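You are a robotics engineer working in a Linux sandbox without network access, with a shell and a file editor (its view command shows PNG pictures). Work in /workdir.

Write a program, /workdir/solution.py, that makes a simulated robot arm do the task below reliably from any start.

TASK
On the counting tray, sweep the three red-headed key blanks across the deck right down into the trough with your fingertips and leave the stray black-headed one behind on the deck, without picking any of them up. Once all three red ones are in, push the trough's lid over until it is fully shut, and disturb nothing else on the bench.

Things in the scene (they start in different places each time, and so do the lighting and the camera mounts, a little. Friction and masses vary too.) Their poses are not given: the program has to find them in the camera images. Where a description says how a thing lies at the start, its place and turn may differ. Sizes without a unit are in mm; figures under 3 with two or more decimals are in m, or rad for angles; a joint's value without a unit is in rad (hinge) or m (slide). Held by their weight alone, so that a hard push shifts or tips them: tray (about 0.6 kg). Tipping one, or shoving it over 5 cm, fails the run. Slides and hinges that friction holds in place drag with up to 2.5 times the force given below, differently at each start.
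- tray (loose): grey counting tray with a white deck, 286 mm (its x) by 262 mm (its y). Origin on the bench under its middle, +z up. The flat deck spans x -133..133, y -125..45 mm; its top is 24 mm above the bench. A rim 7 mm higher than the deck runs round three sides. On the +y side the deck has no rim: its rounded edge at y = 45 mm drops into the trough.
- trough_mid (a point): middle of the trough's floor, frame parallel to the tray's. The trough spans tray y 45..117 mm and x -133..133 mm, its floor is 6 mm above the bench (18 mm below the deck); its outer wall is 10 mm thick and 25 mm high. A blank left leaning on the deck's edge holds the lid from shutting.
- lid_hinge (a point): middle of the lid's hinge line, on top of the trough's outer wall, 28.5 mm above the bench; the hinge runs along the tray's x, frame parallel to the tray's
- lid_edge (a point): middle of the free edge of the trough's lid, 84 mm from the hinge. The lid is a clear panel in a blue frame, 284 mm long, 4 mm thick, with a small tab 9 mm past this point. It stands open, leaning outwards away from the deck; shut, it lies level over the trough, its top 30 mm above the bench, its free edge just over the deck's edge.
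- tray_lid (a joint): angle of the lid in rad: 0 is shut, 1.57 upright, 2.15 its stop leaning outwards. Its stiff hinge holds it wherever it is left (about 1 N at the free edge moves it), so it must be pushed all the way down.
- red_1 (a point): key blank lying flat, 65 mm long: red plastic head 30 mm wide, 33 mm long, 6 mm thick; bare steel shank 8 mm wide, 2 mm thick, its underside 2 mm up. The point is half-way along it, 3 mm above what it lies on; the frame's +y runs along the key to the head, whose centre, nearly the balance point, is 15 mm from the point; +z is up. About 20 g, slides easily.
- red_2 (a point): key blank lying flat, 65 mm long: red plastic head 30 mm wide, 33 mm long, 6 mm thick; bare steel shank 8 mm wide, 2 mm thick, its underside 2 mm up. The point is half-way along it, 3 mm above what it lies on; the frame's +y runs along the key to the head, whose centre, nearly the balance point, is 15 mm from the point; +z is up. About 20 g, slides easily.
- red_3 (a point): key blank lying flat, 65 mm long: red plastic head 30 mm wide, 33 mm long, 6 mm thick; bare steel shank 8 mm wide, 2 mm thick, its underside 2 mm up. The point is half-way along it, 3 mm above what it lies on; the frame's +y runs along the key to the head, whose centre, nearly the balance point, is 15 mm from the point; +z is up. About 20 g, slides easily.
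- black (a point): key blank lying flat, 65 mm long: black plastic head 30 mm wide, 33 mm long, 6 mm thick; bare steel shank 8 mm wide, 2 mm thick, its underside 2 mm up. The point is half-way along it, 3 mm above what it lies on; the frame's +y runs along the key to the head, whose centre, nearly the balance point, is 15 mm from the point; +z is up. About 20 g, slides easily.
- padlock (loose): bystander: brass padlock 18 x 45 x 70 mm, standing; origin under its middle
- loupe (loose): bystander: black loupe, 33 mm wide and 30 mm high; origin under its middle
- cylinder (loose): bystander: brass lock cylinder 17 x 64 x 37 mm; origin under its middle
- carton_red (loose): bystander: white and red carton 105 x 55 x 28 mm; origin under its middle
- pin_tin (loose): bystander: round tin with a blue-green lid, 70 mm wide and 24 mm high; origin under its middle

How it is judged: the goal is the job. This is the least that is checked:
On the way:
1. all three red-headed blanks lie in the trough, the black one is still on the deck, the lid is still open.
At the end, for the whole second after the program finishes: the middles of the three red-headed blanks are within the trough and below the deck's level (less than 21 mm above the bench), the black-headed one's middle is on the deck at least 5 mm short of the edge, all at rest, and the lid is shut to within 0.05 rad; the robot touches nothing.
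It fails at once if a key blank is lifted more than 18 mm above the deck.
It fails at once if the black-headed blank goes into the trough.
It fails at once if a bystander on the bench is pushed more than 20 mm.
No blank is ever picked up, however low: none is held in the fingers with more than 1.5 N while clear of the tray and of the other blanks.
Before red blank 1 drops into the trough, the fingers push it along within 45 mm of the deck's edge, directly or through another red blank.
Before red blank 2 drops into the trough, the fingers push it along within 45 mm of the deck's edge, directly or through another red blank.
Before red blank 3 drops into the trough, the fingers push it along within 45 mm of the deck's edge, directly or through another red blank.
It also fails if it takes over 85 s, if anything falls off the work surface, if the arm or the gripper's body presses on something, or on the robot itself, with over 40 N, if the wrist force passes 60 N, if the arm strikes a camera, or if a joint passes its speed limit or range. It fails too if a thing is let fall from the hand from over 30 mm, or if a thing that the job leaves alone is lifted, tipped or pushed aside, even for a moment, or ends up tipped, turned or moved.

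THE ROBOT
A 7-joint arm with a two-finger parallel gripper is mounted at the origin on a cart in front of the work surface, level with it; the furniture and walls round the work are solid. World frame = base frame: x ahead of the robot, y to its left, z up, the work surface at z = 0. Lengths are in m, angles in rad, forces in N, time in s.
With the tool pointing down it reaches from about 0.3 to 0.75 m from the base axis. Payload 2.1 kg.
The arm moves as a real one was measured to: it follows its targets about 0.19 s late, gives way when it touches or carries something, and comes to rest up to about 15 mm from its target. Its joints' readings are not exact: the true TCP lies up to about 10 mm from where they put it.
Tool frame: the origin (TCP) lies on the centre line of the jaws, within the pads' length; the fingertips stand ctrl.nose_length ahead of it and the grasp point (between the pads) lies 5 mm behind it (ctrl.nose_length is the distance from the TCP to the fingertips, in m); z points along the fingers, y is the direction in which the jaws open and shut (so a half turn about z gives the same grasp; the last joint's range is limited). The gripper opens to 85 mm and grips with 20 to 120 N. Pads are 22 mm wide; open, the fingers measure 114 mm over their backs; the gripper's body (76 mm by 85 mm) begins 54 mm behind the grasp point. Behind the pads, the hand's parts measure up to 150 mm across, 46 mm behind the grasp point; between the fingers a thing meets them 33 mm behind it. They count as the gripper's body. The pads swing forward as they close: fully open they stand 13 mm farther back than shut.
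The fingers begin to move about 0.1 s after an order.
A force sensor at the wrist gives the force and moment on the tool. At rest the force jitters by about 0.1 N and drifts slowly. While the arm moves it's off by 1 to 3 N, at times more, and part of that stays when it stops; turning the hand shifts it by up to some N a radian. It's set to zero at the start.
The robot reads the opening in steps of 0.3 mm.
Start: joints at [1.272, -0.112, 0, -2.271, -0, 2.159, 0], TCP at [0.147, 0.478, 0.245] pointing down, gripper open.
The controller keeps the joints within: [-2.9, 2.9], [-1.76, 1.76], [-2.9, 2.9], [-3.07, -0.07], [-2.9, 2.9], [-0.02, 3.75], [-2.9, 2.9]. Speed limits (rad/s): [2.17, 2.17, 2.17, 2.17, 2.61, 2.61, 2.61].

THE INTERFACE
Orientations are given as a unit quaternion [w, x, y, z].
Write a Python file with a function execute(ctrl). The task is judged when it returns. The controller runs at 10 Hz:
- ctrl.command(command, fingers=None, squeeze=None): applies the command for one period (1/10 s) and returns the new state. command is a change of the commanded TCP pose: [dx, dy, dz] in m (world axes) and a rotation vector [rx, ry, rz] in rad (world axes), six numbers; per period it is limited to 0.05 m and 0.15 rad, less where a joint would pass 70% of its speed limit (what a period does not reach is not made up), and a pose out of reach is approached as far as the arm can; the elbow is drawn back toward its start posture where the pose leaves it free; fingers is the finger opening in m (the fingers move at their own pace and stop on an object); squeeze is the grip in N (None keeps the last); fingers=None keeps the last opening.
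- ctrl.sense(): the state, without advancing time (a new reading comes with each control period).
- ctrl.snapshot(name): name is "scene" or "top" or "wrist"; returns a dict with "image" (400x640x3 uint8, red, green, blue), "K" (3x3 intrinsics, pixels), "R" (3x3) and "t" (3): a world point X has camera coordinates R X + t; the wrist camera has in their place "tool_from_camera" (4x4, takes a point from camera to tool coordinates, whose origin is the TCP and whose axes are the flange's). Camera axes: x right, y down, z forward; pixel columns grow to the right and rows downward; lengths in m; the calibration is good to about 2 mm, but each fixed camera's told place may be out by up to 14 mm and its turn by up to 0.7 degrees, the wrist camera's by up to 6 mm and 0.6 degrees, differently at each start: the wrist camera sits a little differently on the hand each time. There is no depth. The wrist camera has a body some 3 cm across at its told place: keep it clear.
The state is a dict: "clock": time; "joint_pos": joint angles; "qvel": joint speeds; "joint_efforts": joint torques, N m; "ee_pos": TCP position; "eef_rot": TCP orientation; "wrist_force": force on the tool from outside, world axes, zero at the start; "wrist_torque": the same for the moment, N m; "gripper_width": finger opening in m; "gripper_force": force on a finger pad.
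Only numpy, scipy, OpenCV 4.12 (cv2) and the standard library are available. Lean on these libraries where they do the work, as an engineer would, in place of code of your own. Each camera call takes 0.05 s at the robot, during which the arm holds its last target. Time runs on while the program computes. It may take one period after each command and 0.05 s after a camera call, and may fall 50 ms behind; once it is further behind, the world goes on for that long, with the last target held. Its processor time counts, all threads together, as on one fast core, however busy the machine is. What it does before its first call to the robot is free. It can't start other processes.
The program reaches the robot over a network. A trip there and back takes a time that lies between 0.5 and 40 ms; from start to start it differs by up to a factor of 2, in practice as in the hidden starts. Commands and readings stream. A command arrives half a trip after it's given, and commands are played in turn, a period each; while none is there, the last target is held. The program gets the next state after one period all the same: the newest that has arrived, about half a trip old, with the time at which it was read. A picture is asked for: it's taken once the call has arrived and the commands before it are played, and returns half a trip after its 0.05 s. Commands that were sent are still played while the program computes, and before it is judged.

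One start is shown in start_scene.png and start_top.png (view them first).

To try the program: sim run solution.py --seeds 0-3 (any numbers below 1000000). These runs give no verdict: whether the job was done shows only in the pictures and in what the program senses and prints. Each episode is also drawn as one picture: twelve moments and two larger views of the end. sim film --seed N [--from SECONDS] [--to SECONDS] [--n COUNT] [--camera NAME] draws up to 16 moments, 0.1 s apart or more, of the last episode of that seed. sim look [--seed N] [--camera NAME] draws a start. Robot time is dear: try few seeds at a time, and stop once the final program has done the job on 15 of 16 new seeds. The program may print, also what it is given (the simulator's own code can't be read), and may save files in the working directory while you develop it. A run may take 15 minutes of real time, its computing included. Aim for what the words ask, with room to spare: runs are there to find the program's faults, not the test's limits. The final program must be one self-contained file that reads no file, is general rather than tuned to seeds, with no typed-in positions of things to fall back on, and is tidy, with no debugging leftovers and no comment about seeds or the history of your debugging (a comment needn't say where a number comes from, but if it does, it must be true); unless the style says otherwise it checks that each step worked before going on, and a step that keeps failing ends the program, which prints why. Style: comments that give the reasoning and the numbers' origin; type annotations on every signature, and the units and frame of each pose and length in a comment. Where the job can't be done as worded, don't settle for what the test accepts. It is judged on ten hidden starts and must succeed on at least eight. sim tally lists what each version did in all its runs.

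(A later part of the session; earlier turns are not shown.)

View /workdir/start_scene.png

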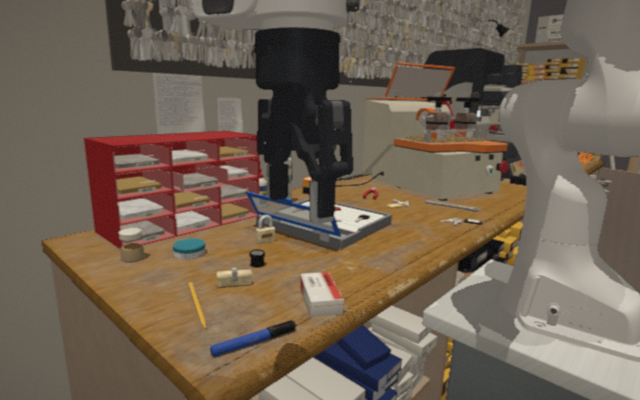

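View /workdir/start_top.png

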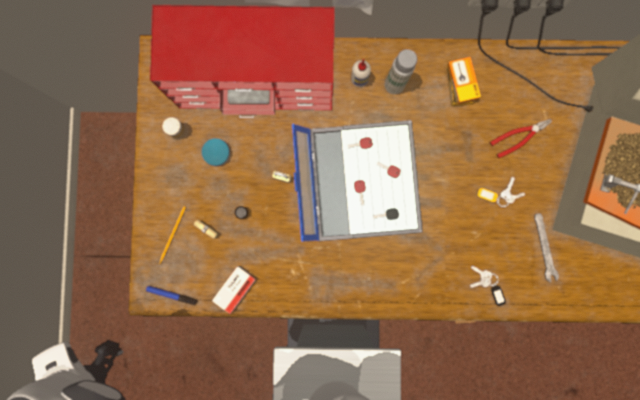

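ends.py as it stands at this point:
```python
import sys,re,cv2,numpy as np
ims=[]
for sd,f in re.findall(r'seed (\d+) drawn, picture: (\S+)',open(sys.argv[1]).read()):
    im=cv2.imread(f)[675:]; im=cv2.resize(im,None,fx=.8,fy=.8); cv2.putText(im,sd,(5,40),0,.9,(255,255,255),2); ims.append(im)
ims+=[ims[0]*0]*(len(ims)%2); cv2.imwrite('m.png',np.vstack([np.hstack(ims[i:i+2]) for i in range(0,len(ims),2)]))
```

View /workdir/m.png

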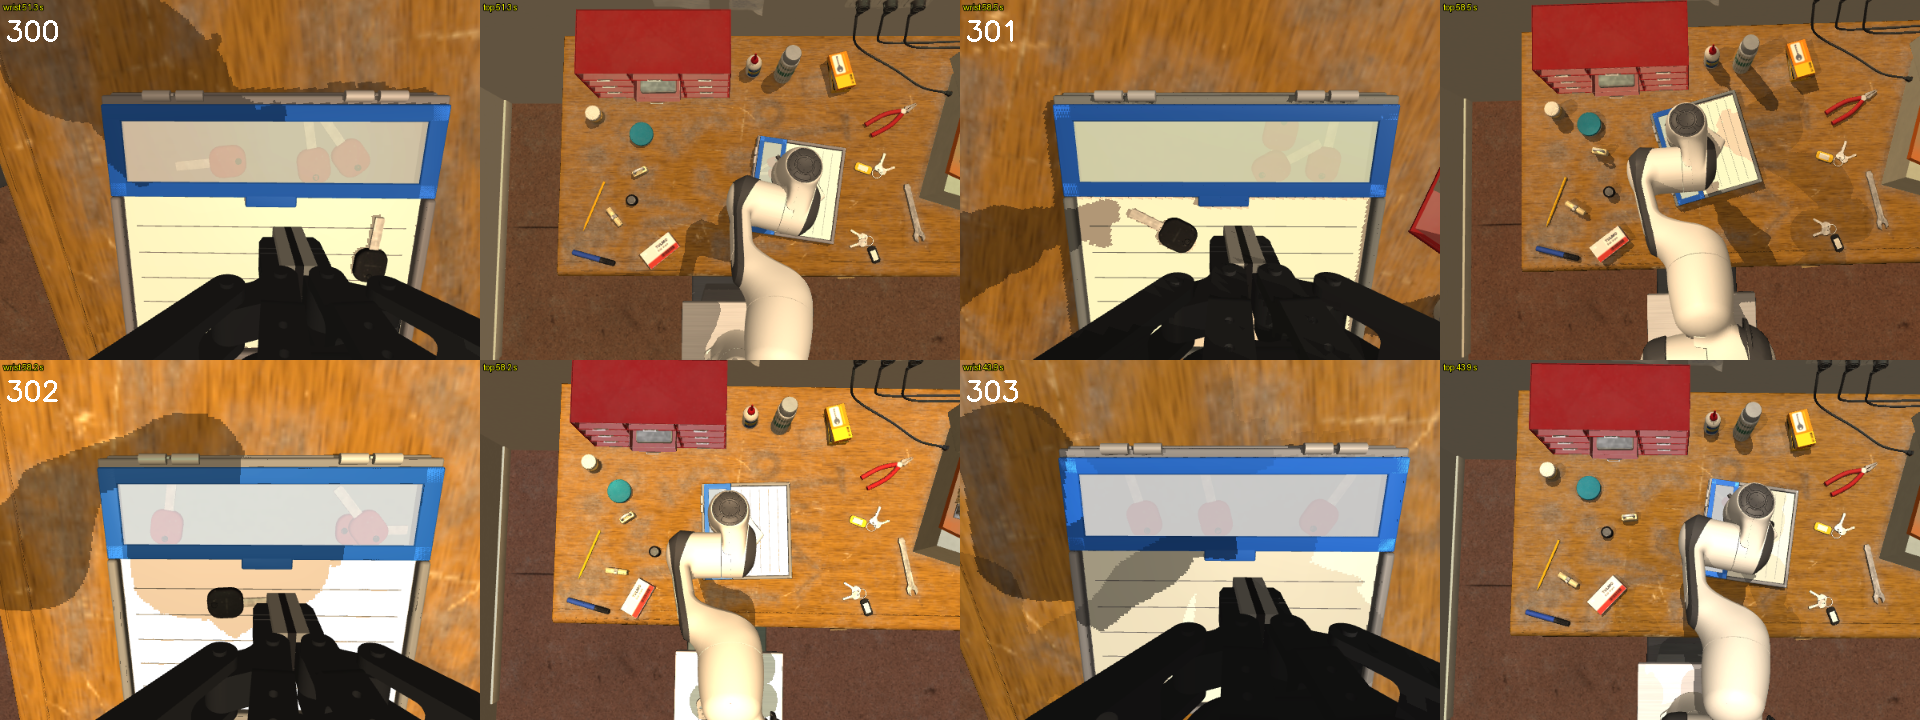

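```bash
cd /workdir; sim run solution.py --seeds 304-309 | tee f2.txt | grep -v drawn; python3 ends.py f2.txt
```

View /workdir/m.png

```text
seed 304: ran (44.63 s, 0.53 s of it while the program computed)
  peaks (forces smoothed over 0.04 s; joint_speed as a share of its limit): {'wrist_N': 7.64, 'joint_speed': 0.3}
  printed:
    the red blanks are in; the black one has moved 0.1 mm and the tray 0.5 mm
    the lid is shut, within 1.1 mm by touch
seed 305: ran (52.82 s, 0.88 s of it while the program computed)
  peaks (forces smoothed over 0.04 s; joint_speed as a share of its limit): {'wrist_N': 7.3, 'joint_speed': 0.38}
  printed:
    the red blanks are in; the black one has moved 0.2 mm and the tray 0.8 mm
    the lid is shut, within 1.0 mm by touch
seed 306: ran (42.11 s, 0.6 s of it while the program computed)
  peaks (forces smoothed over 0.04 s; joint_speed as a share of its limit): {'wrist_N': 7.15, 'joint_speed': 0.29}
  printed:
    the red blanks are in; the black one has moved 1.3 mm and the tray 0.6 mm
    the lid is shut, within 1.2 mm by touch
seed 307: ran (43.32 s, 0.59 s of it while the program computed)
  peaks (forces smoothed over 0.04 s; joint_speed as a share of its limit): {'wrist_N': 7.13, 'joint_speed': 0.31}
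  printed:
    the red blanks are in; the black one has moved 0.1 mm and the tray 0.9 mm
    the lid is shut, within 1.2 mm by touch
seed 308: ran (43.05 s, 0.53 s of it while the program computed)
  peaks (forces smoothed over 0.04 s; joint_speed as a share of its limit): {'wrist_N': 7.4, 'joint_speed': 0.29}
  printed:
    the red blanks are in; the black one has moved 0.2 mm and the tray 0.3 mm
    the lid is shut, within 0.9 mm by touch
seed 309: ran (51.81 s, 0.74 s of it while the program computed)
  peaks (forces smoothed over 0.04 s; joint_speed as a share of its limit): {'wrist_N': 7.99, 'joint_speed': 0.37}
  printed:
    the red blanks are in; the black one has moved 0.3 mm and the tray 0.9 mm
    the lid is shut, within 1.0 mm by touch
6 run
```

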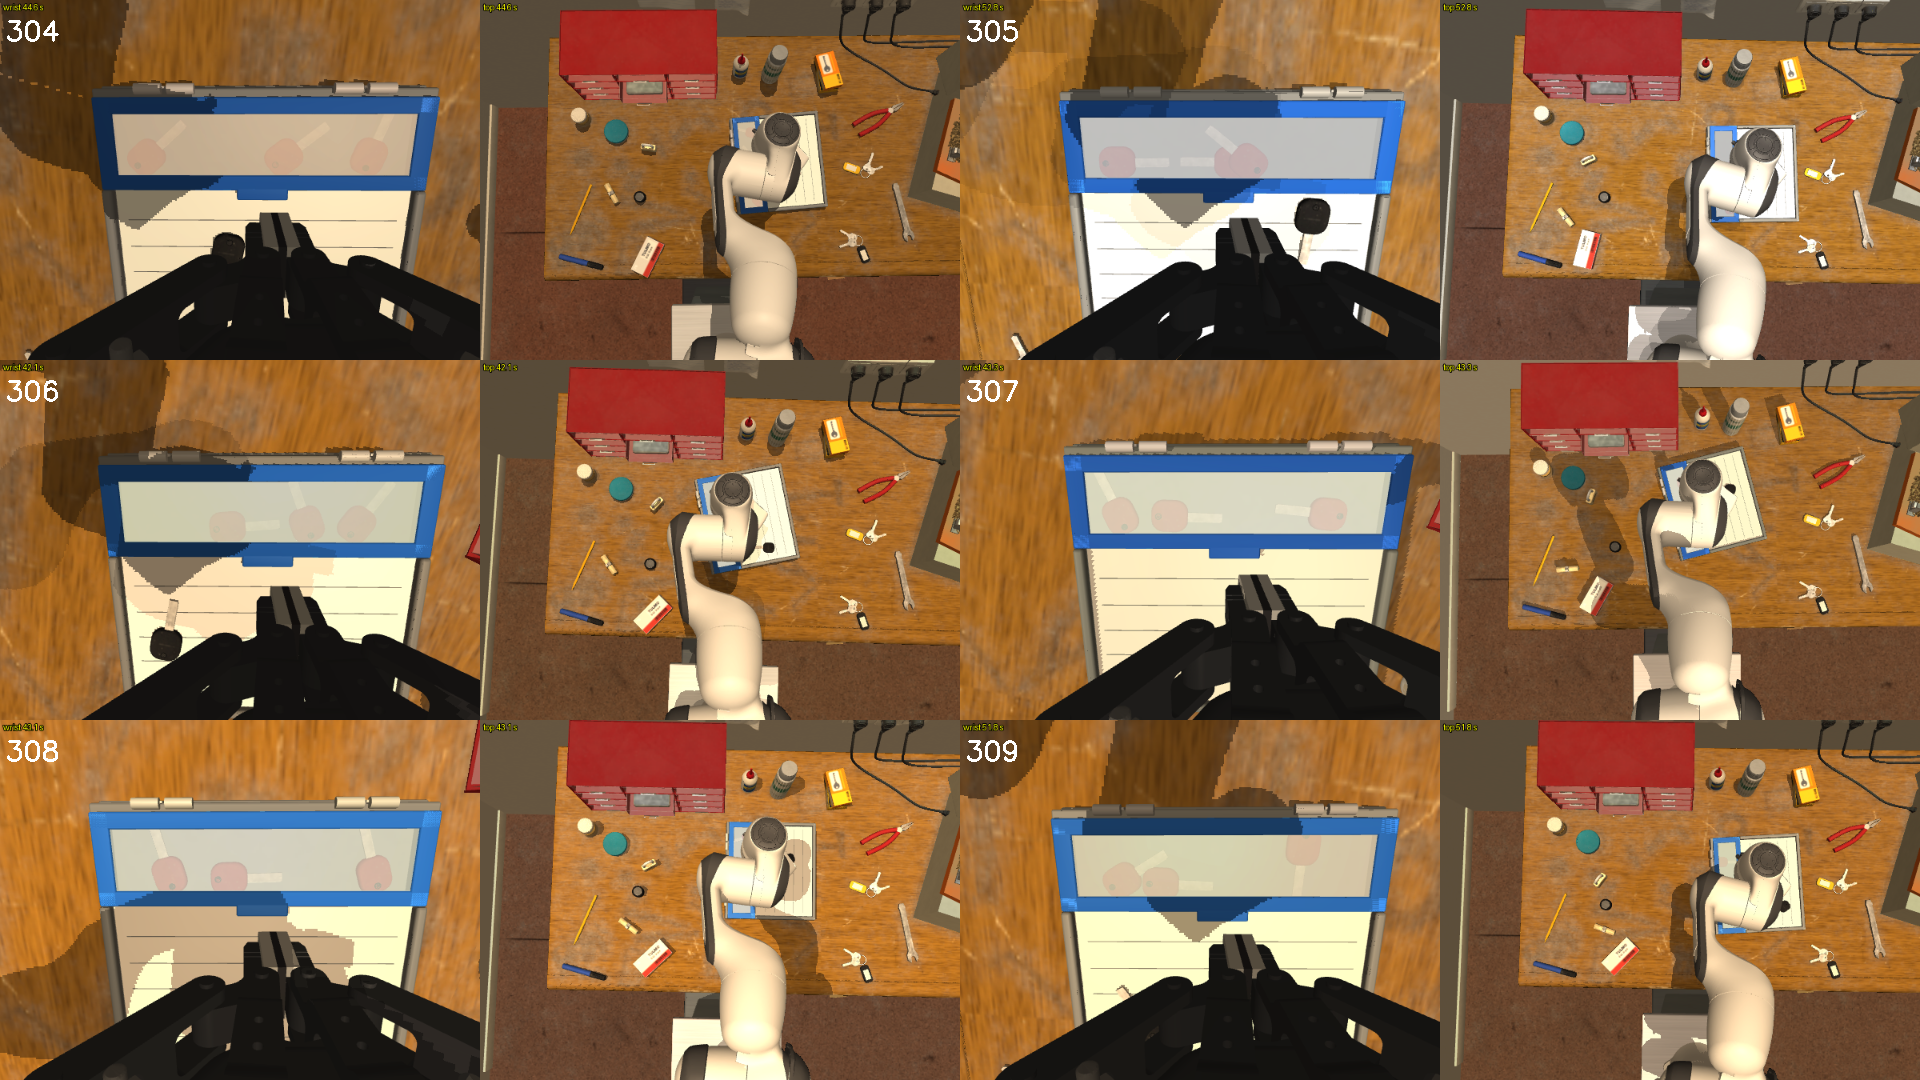

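```bash
cd /workdir; sim run solution.py --seeds 310-315 | tee f3.txt | grep -v drawn; python3 ends.py f3.txt; cp $(sim film --seed 305 --from 30 --to 42 --n 12 --camera wrist | awk '{print $2}') m2.png; sim tally
```

View /workdir/m.png

View /workdir/m2.png

```text
seed 310: ran (54.07 s, 0.92 s of it while the program computed)
  peaks (forces smoothed over 0.04 s; joint_speed as a share of its limit): {'wrist_N': 7.57, 'joint_speed': 0.39}
  printed:
    the red blanks are in; the black one has moved 0.1 mm and the tray 0.4 mm
    the lid is shut, within 1.3 mm by touch
seed 311: ran (55.63 s, 0.83 s of it while the program computed)
  peaks (forces smoothed over 0.04 s; joint_speed as a share of its limit): {'wrist_N': 7.82, 'joint_speed': 0.3}
  printed:
    the red blanks are in; the black one has moved 0.1 mm and the tray 0.8 mm
    the lid is shut, within 0.9 mm by touch
seed 312: ran (60.27 s, 1.18 s of it while the program computed)
  peaks (forces smoothed over 0.04 s; joint_speed as a share of its limit): {'wrist_N': 7.48, 'joint_speed': 0.29}
  printed:
    the red blanks are in; the black one has moved 0.1 mm and the tray 0.4 mm
    the lid is shut, within 1.1 mm by touch
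seed 313: ran (42.28 s, 0.57 s of it while the program computed)
  peaks (forces smoothed over 0.04 s; joint_speed as a share of its limit): {'wrist_N': 6.14, 'joint_speed': 0.31}
  printed:
    the red blanks are in; the black one has moved 0.1 mm and the tray 0.5 mm
    the lid is shut, within 1.0 mm by touch
seed 314: ran (42.25 s, 0.53 s of it while the program computed)
  peaks (forces smoothed over 0.04 s; joint_speed as a share of its limit): {'wrist_N': 7.12, 'joint_speed': 0.29}
  printed:
    the red blanks are in; the black one has moved 0.1 mm and the tray 0.6 mm
    the lid is shut, within 1.1 mm by touch
seed 315: ran (49.78 s, 0.61 s of it while the program computed)
  peaks (forces smoothed over 0.04 s; joint_speed as a share of its limit): {'wrist_N': 6.62, 'joint_speed': 0.3}
  printed:
    the red blanks are in; the black one has moved 0.1 mm and the tray 0.5 mm
    the lid is shut, within 0.6 mm by touch
6 run
version 1, probe.py: 1 runs, on seeds 1; peak wrist force 0 N, highest fall 0 mm, largest shift of a thing to be left alone 0 mm
version 2, probe.py: 1 runs, on seeds 1; peak wrist force 7 N, highest fall 0 mm, largest shift of a thing to be left alone 0 mm
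version 3, probe2.py: 6 runs, on seeds 11,17,20,23,25,32; peak wrist force 2 N, highest fall 0 mm, largest shift of a thing to be left alone 0 mm
version 4, dev.py: 1 runs, on seeds 1; peak wrist force 7 N, highest fall 3 mm, largest shift of a thing to be left alone 0 mm
version 5, dev.py: 4 runs, on seeds 11,23,32-33; peak wrist force 8 N, highest fall 6 mm, largest shift of a thing to be left alone 0 mm
version 6, dev.py: 4 runs, on seeds 18,32,106,154; peak wrist force 8 N, highest fall 3 mm, largest shift of a thing to be left alone 0 mm
version 7, dev.py: 6 runs, on seeds 15,134,200-203; peak wrist force 9 N, highest fall 4 mm, largest shift of a thing to be left alone 0 mm
version 8, solution.py as it stands: 16 runs, on seeds 300-315; peak wrist force 8 N, highest fall 4 mm, largest shift of a thing to be left alone 0 mm
```

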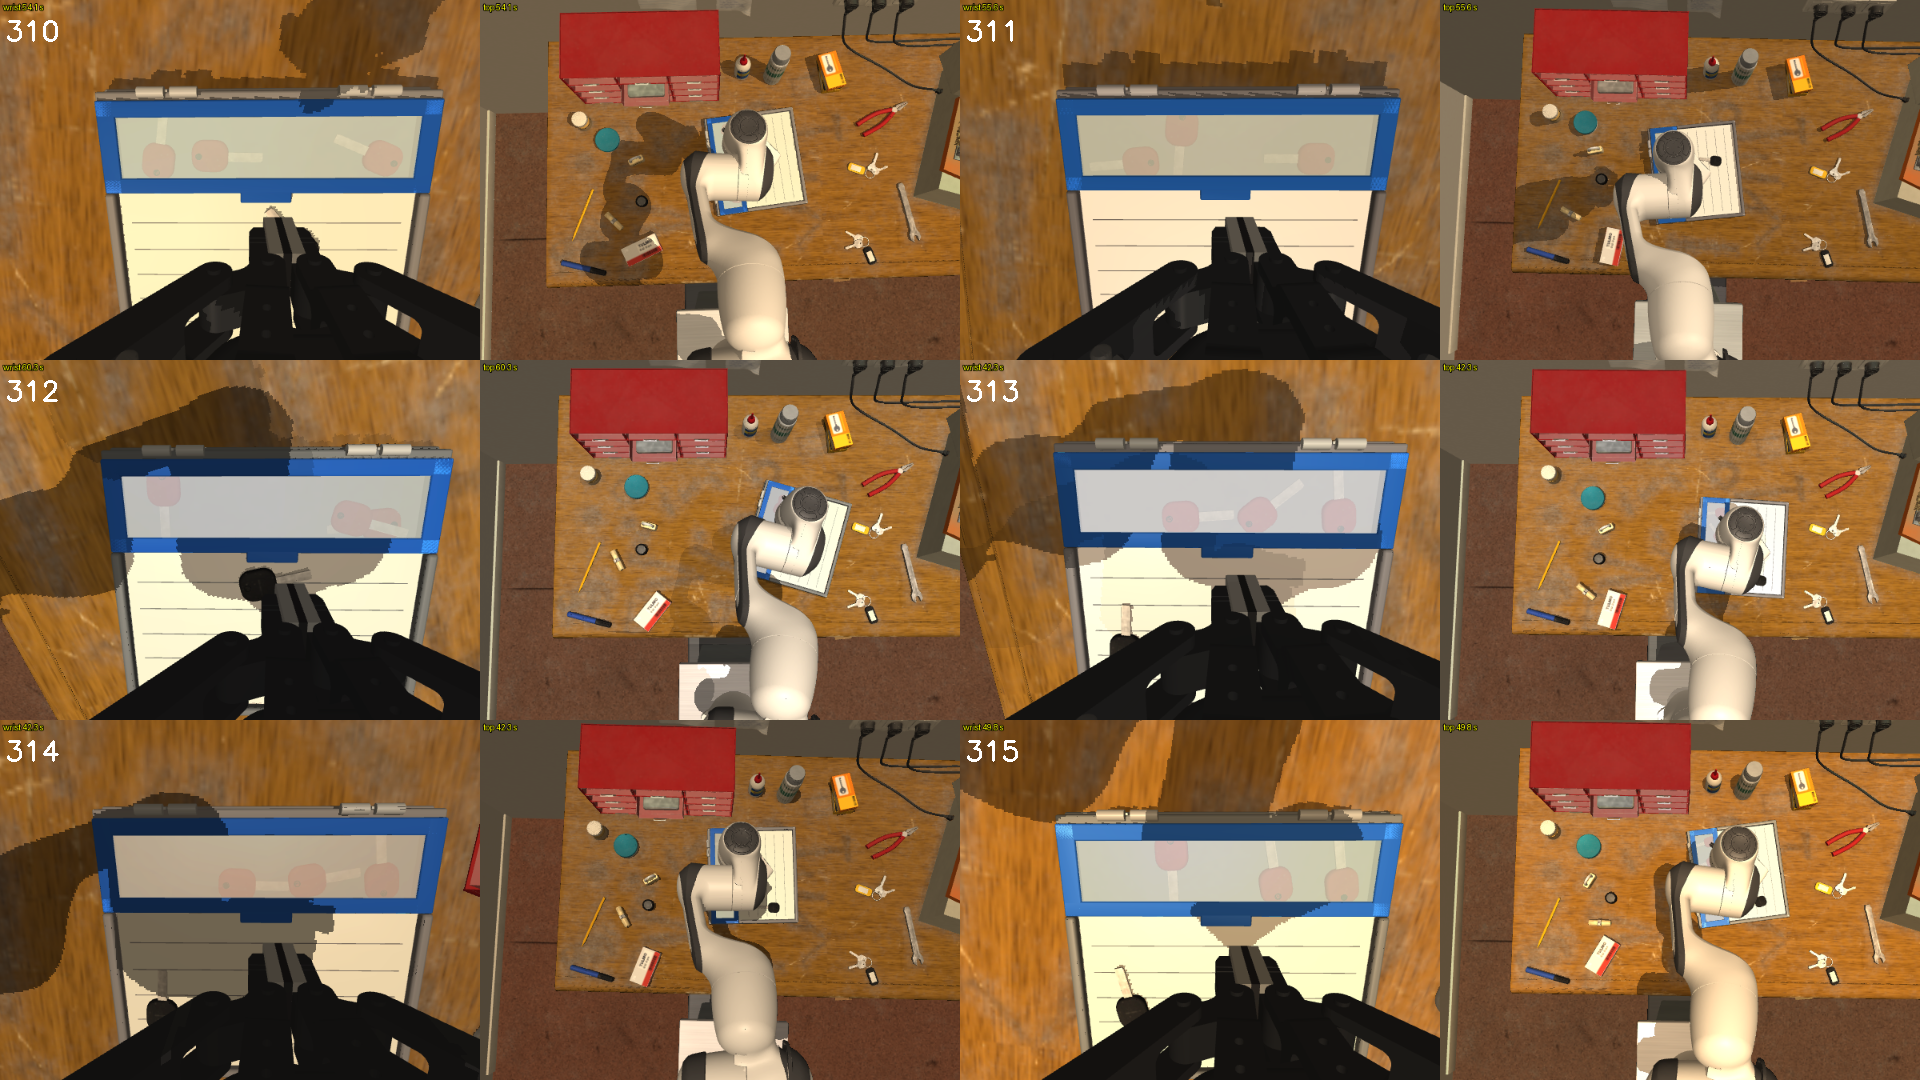

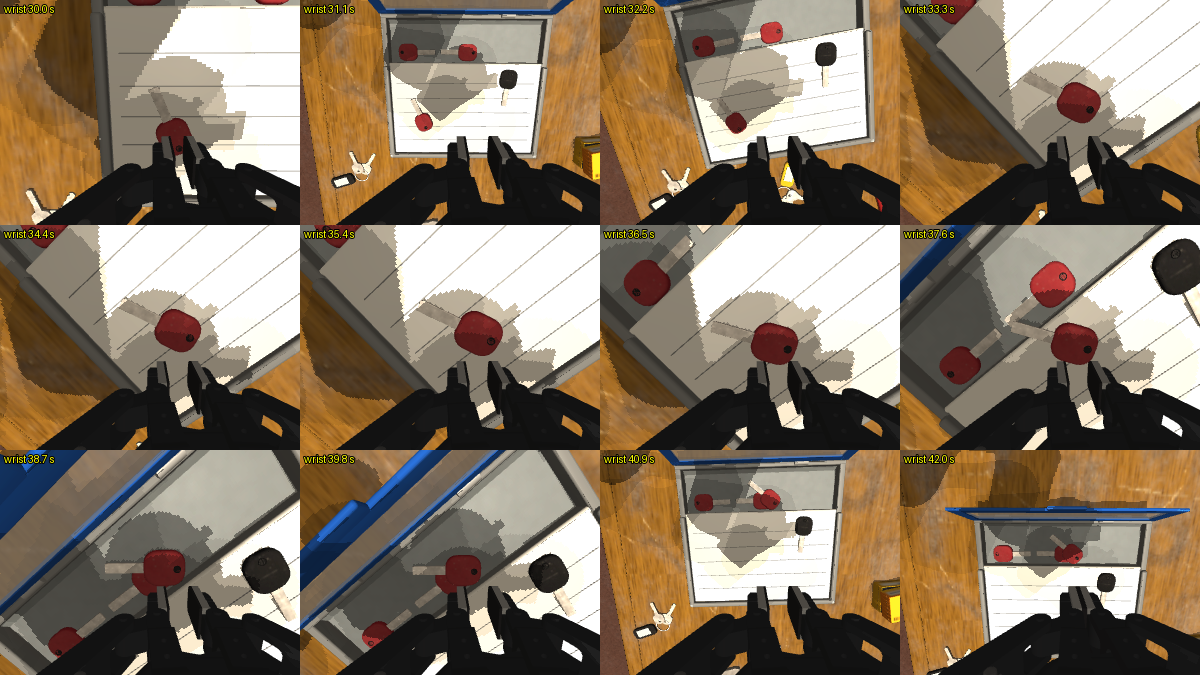

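```bash
cd /workdir; grep -n -i -E "DBG|seed|pickle|open\(" solution.py; python3 - <<'E'
import ast
t=ast.parse(open('solution.py').read())
print([n.name for n in ast.walk(t) if isinstance(n,ast.FunctionDef) and (n.returns is None or any(a.annotation is None and a.arg!='self' for a in n.args.args))])
E
mkdir -p dev && mv p_*.py probe*.py dev.py full.py kin.py idn*.py tv.py show.py hv.py red.py lay.py pl.py cab.py ends.py *.sh *.txt m.png m2.png d dev/; rm -rf __pycache__; ls; sim tally | tail -1
```

```text
[]
dev
pics
solution.py
start_scene.png
start_top.png
version 8, solution.py as it stands: 16 runs, on seeds 300-315; peak wrist force 8 N, highest fall 4 mm, largest shift of a thing to be left alone 0 mm
```

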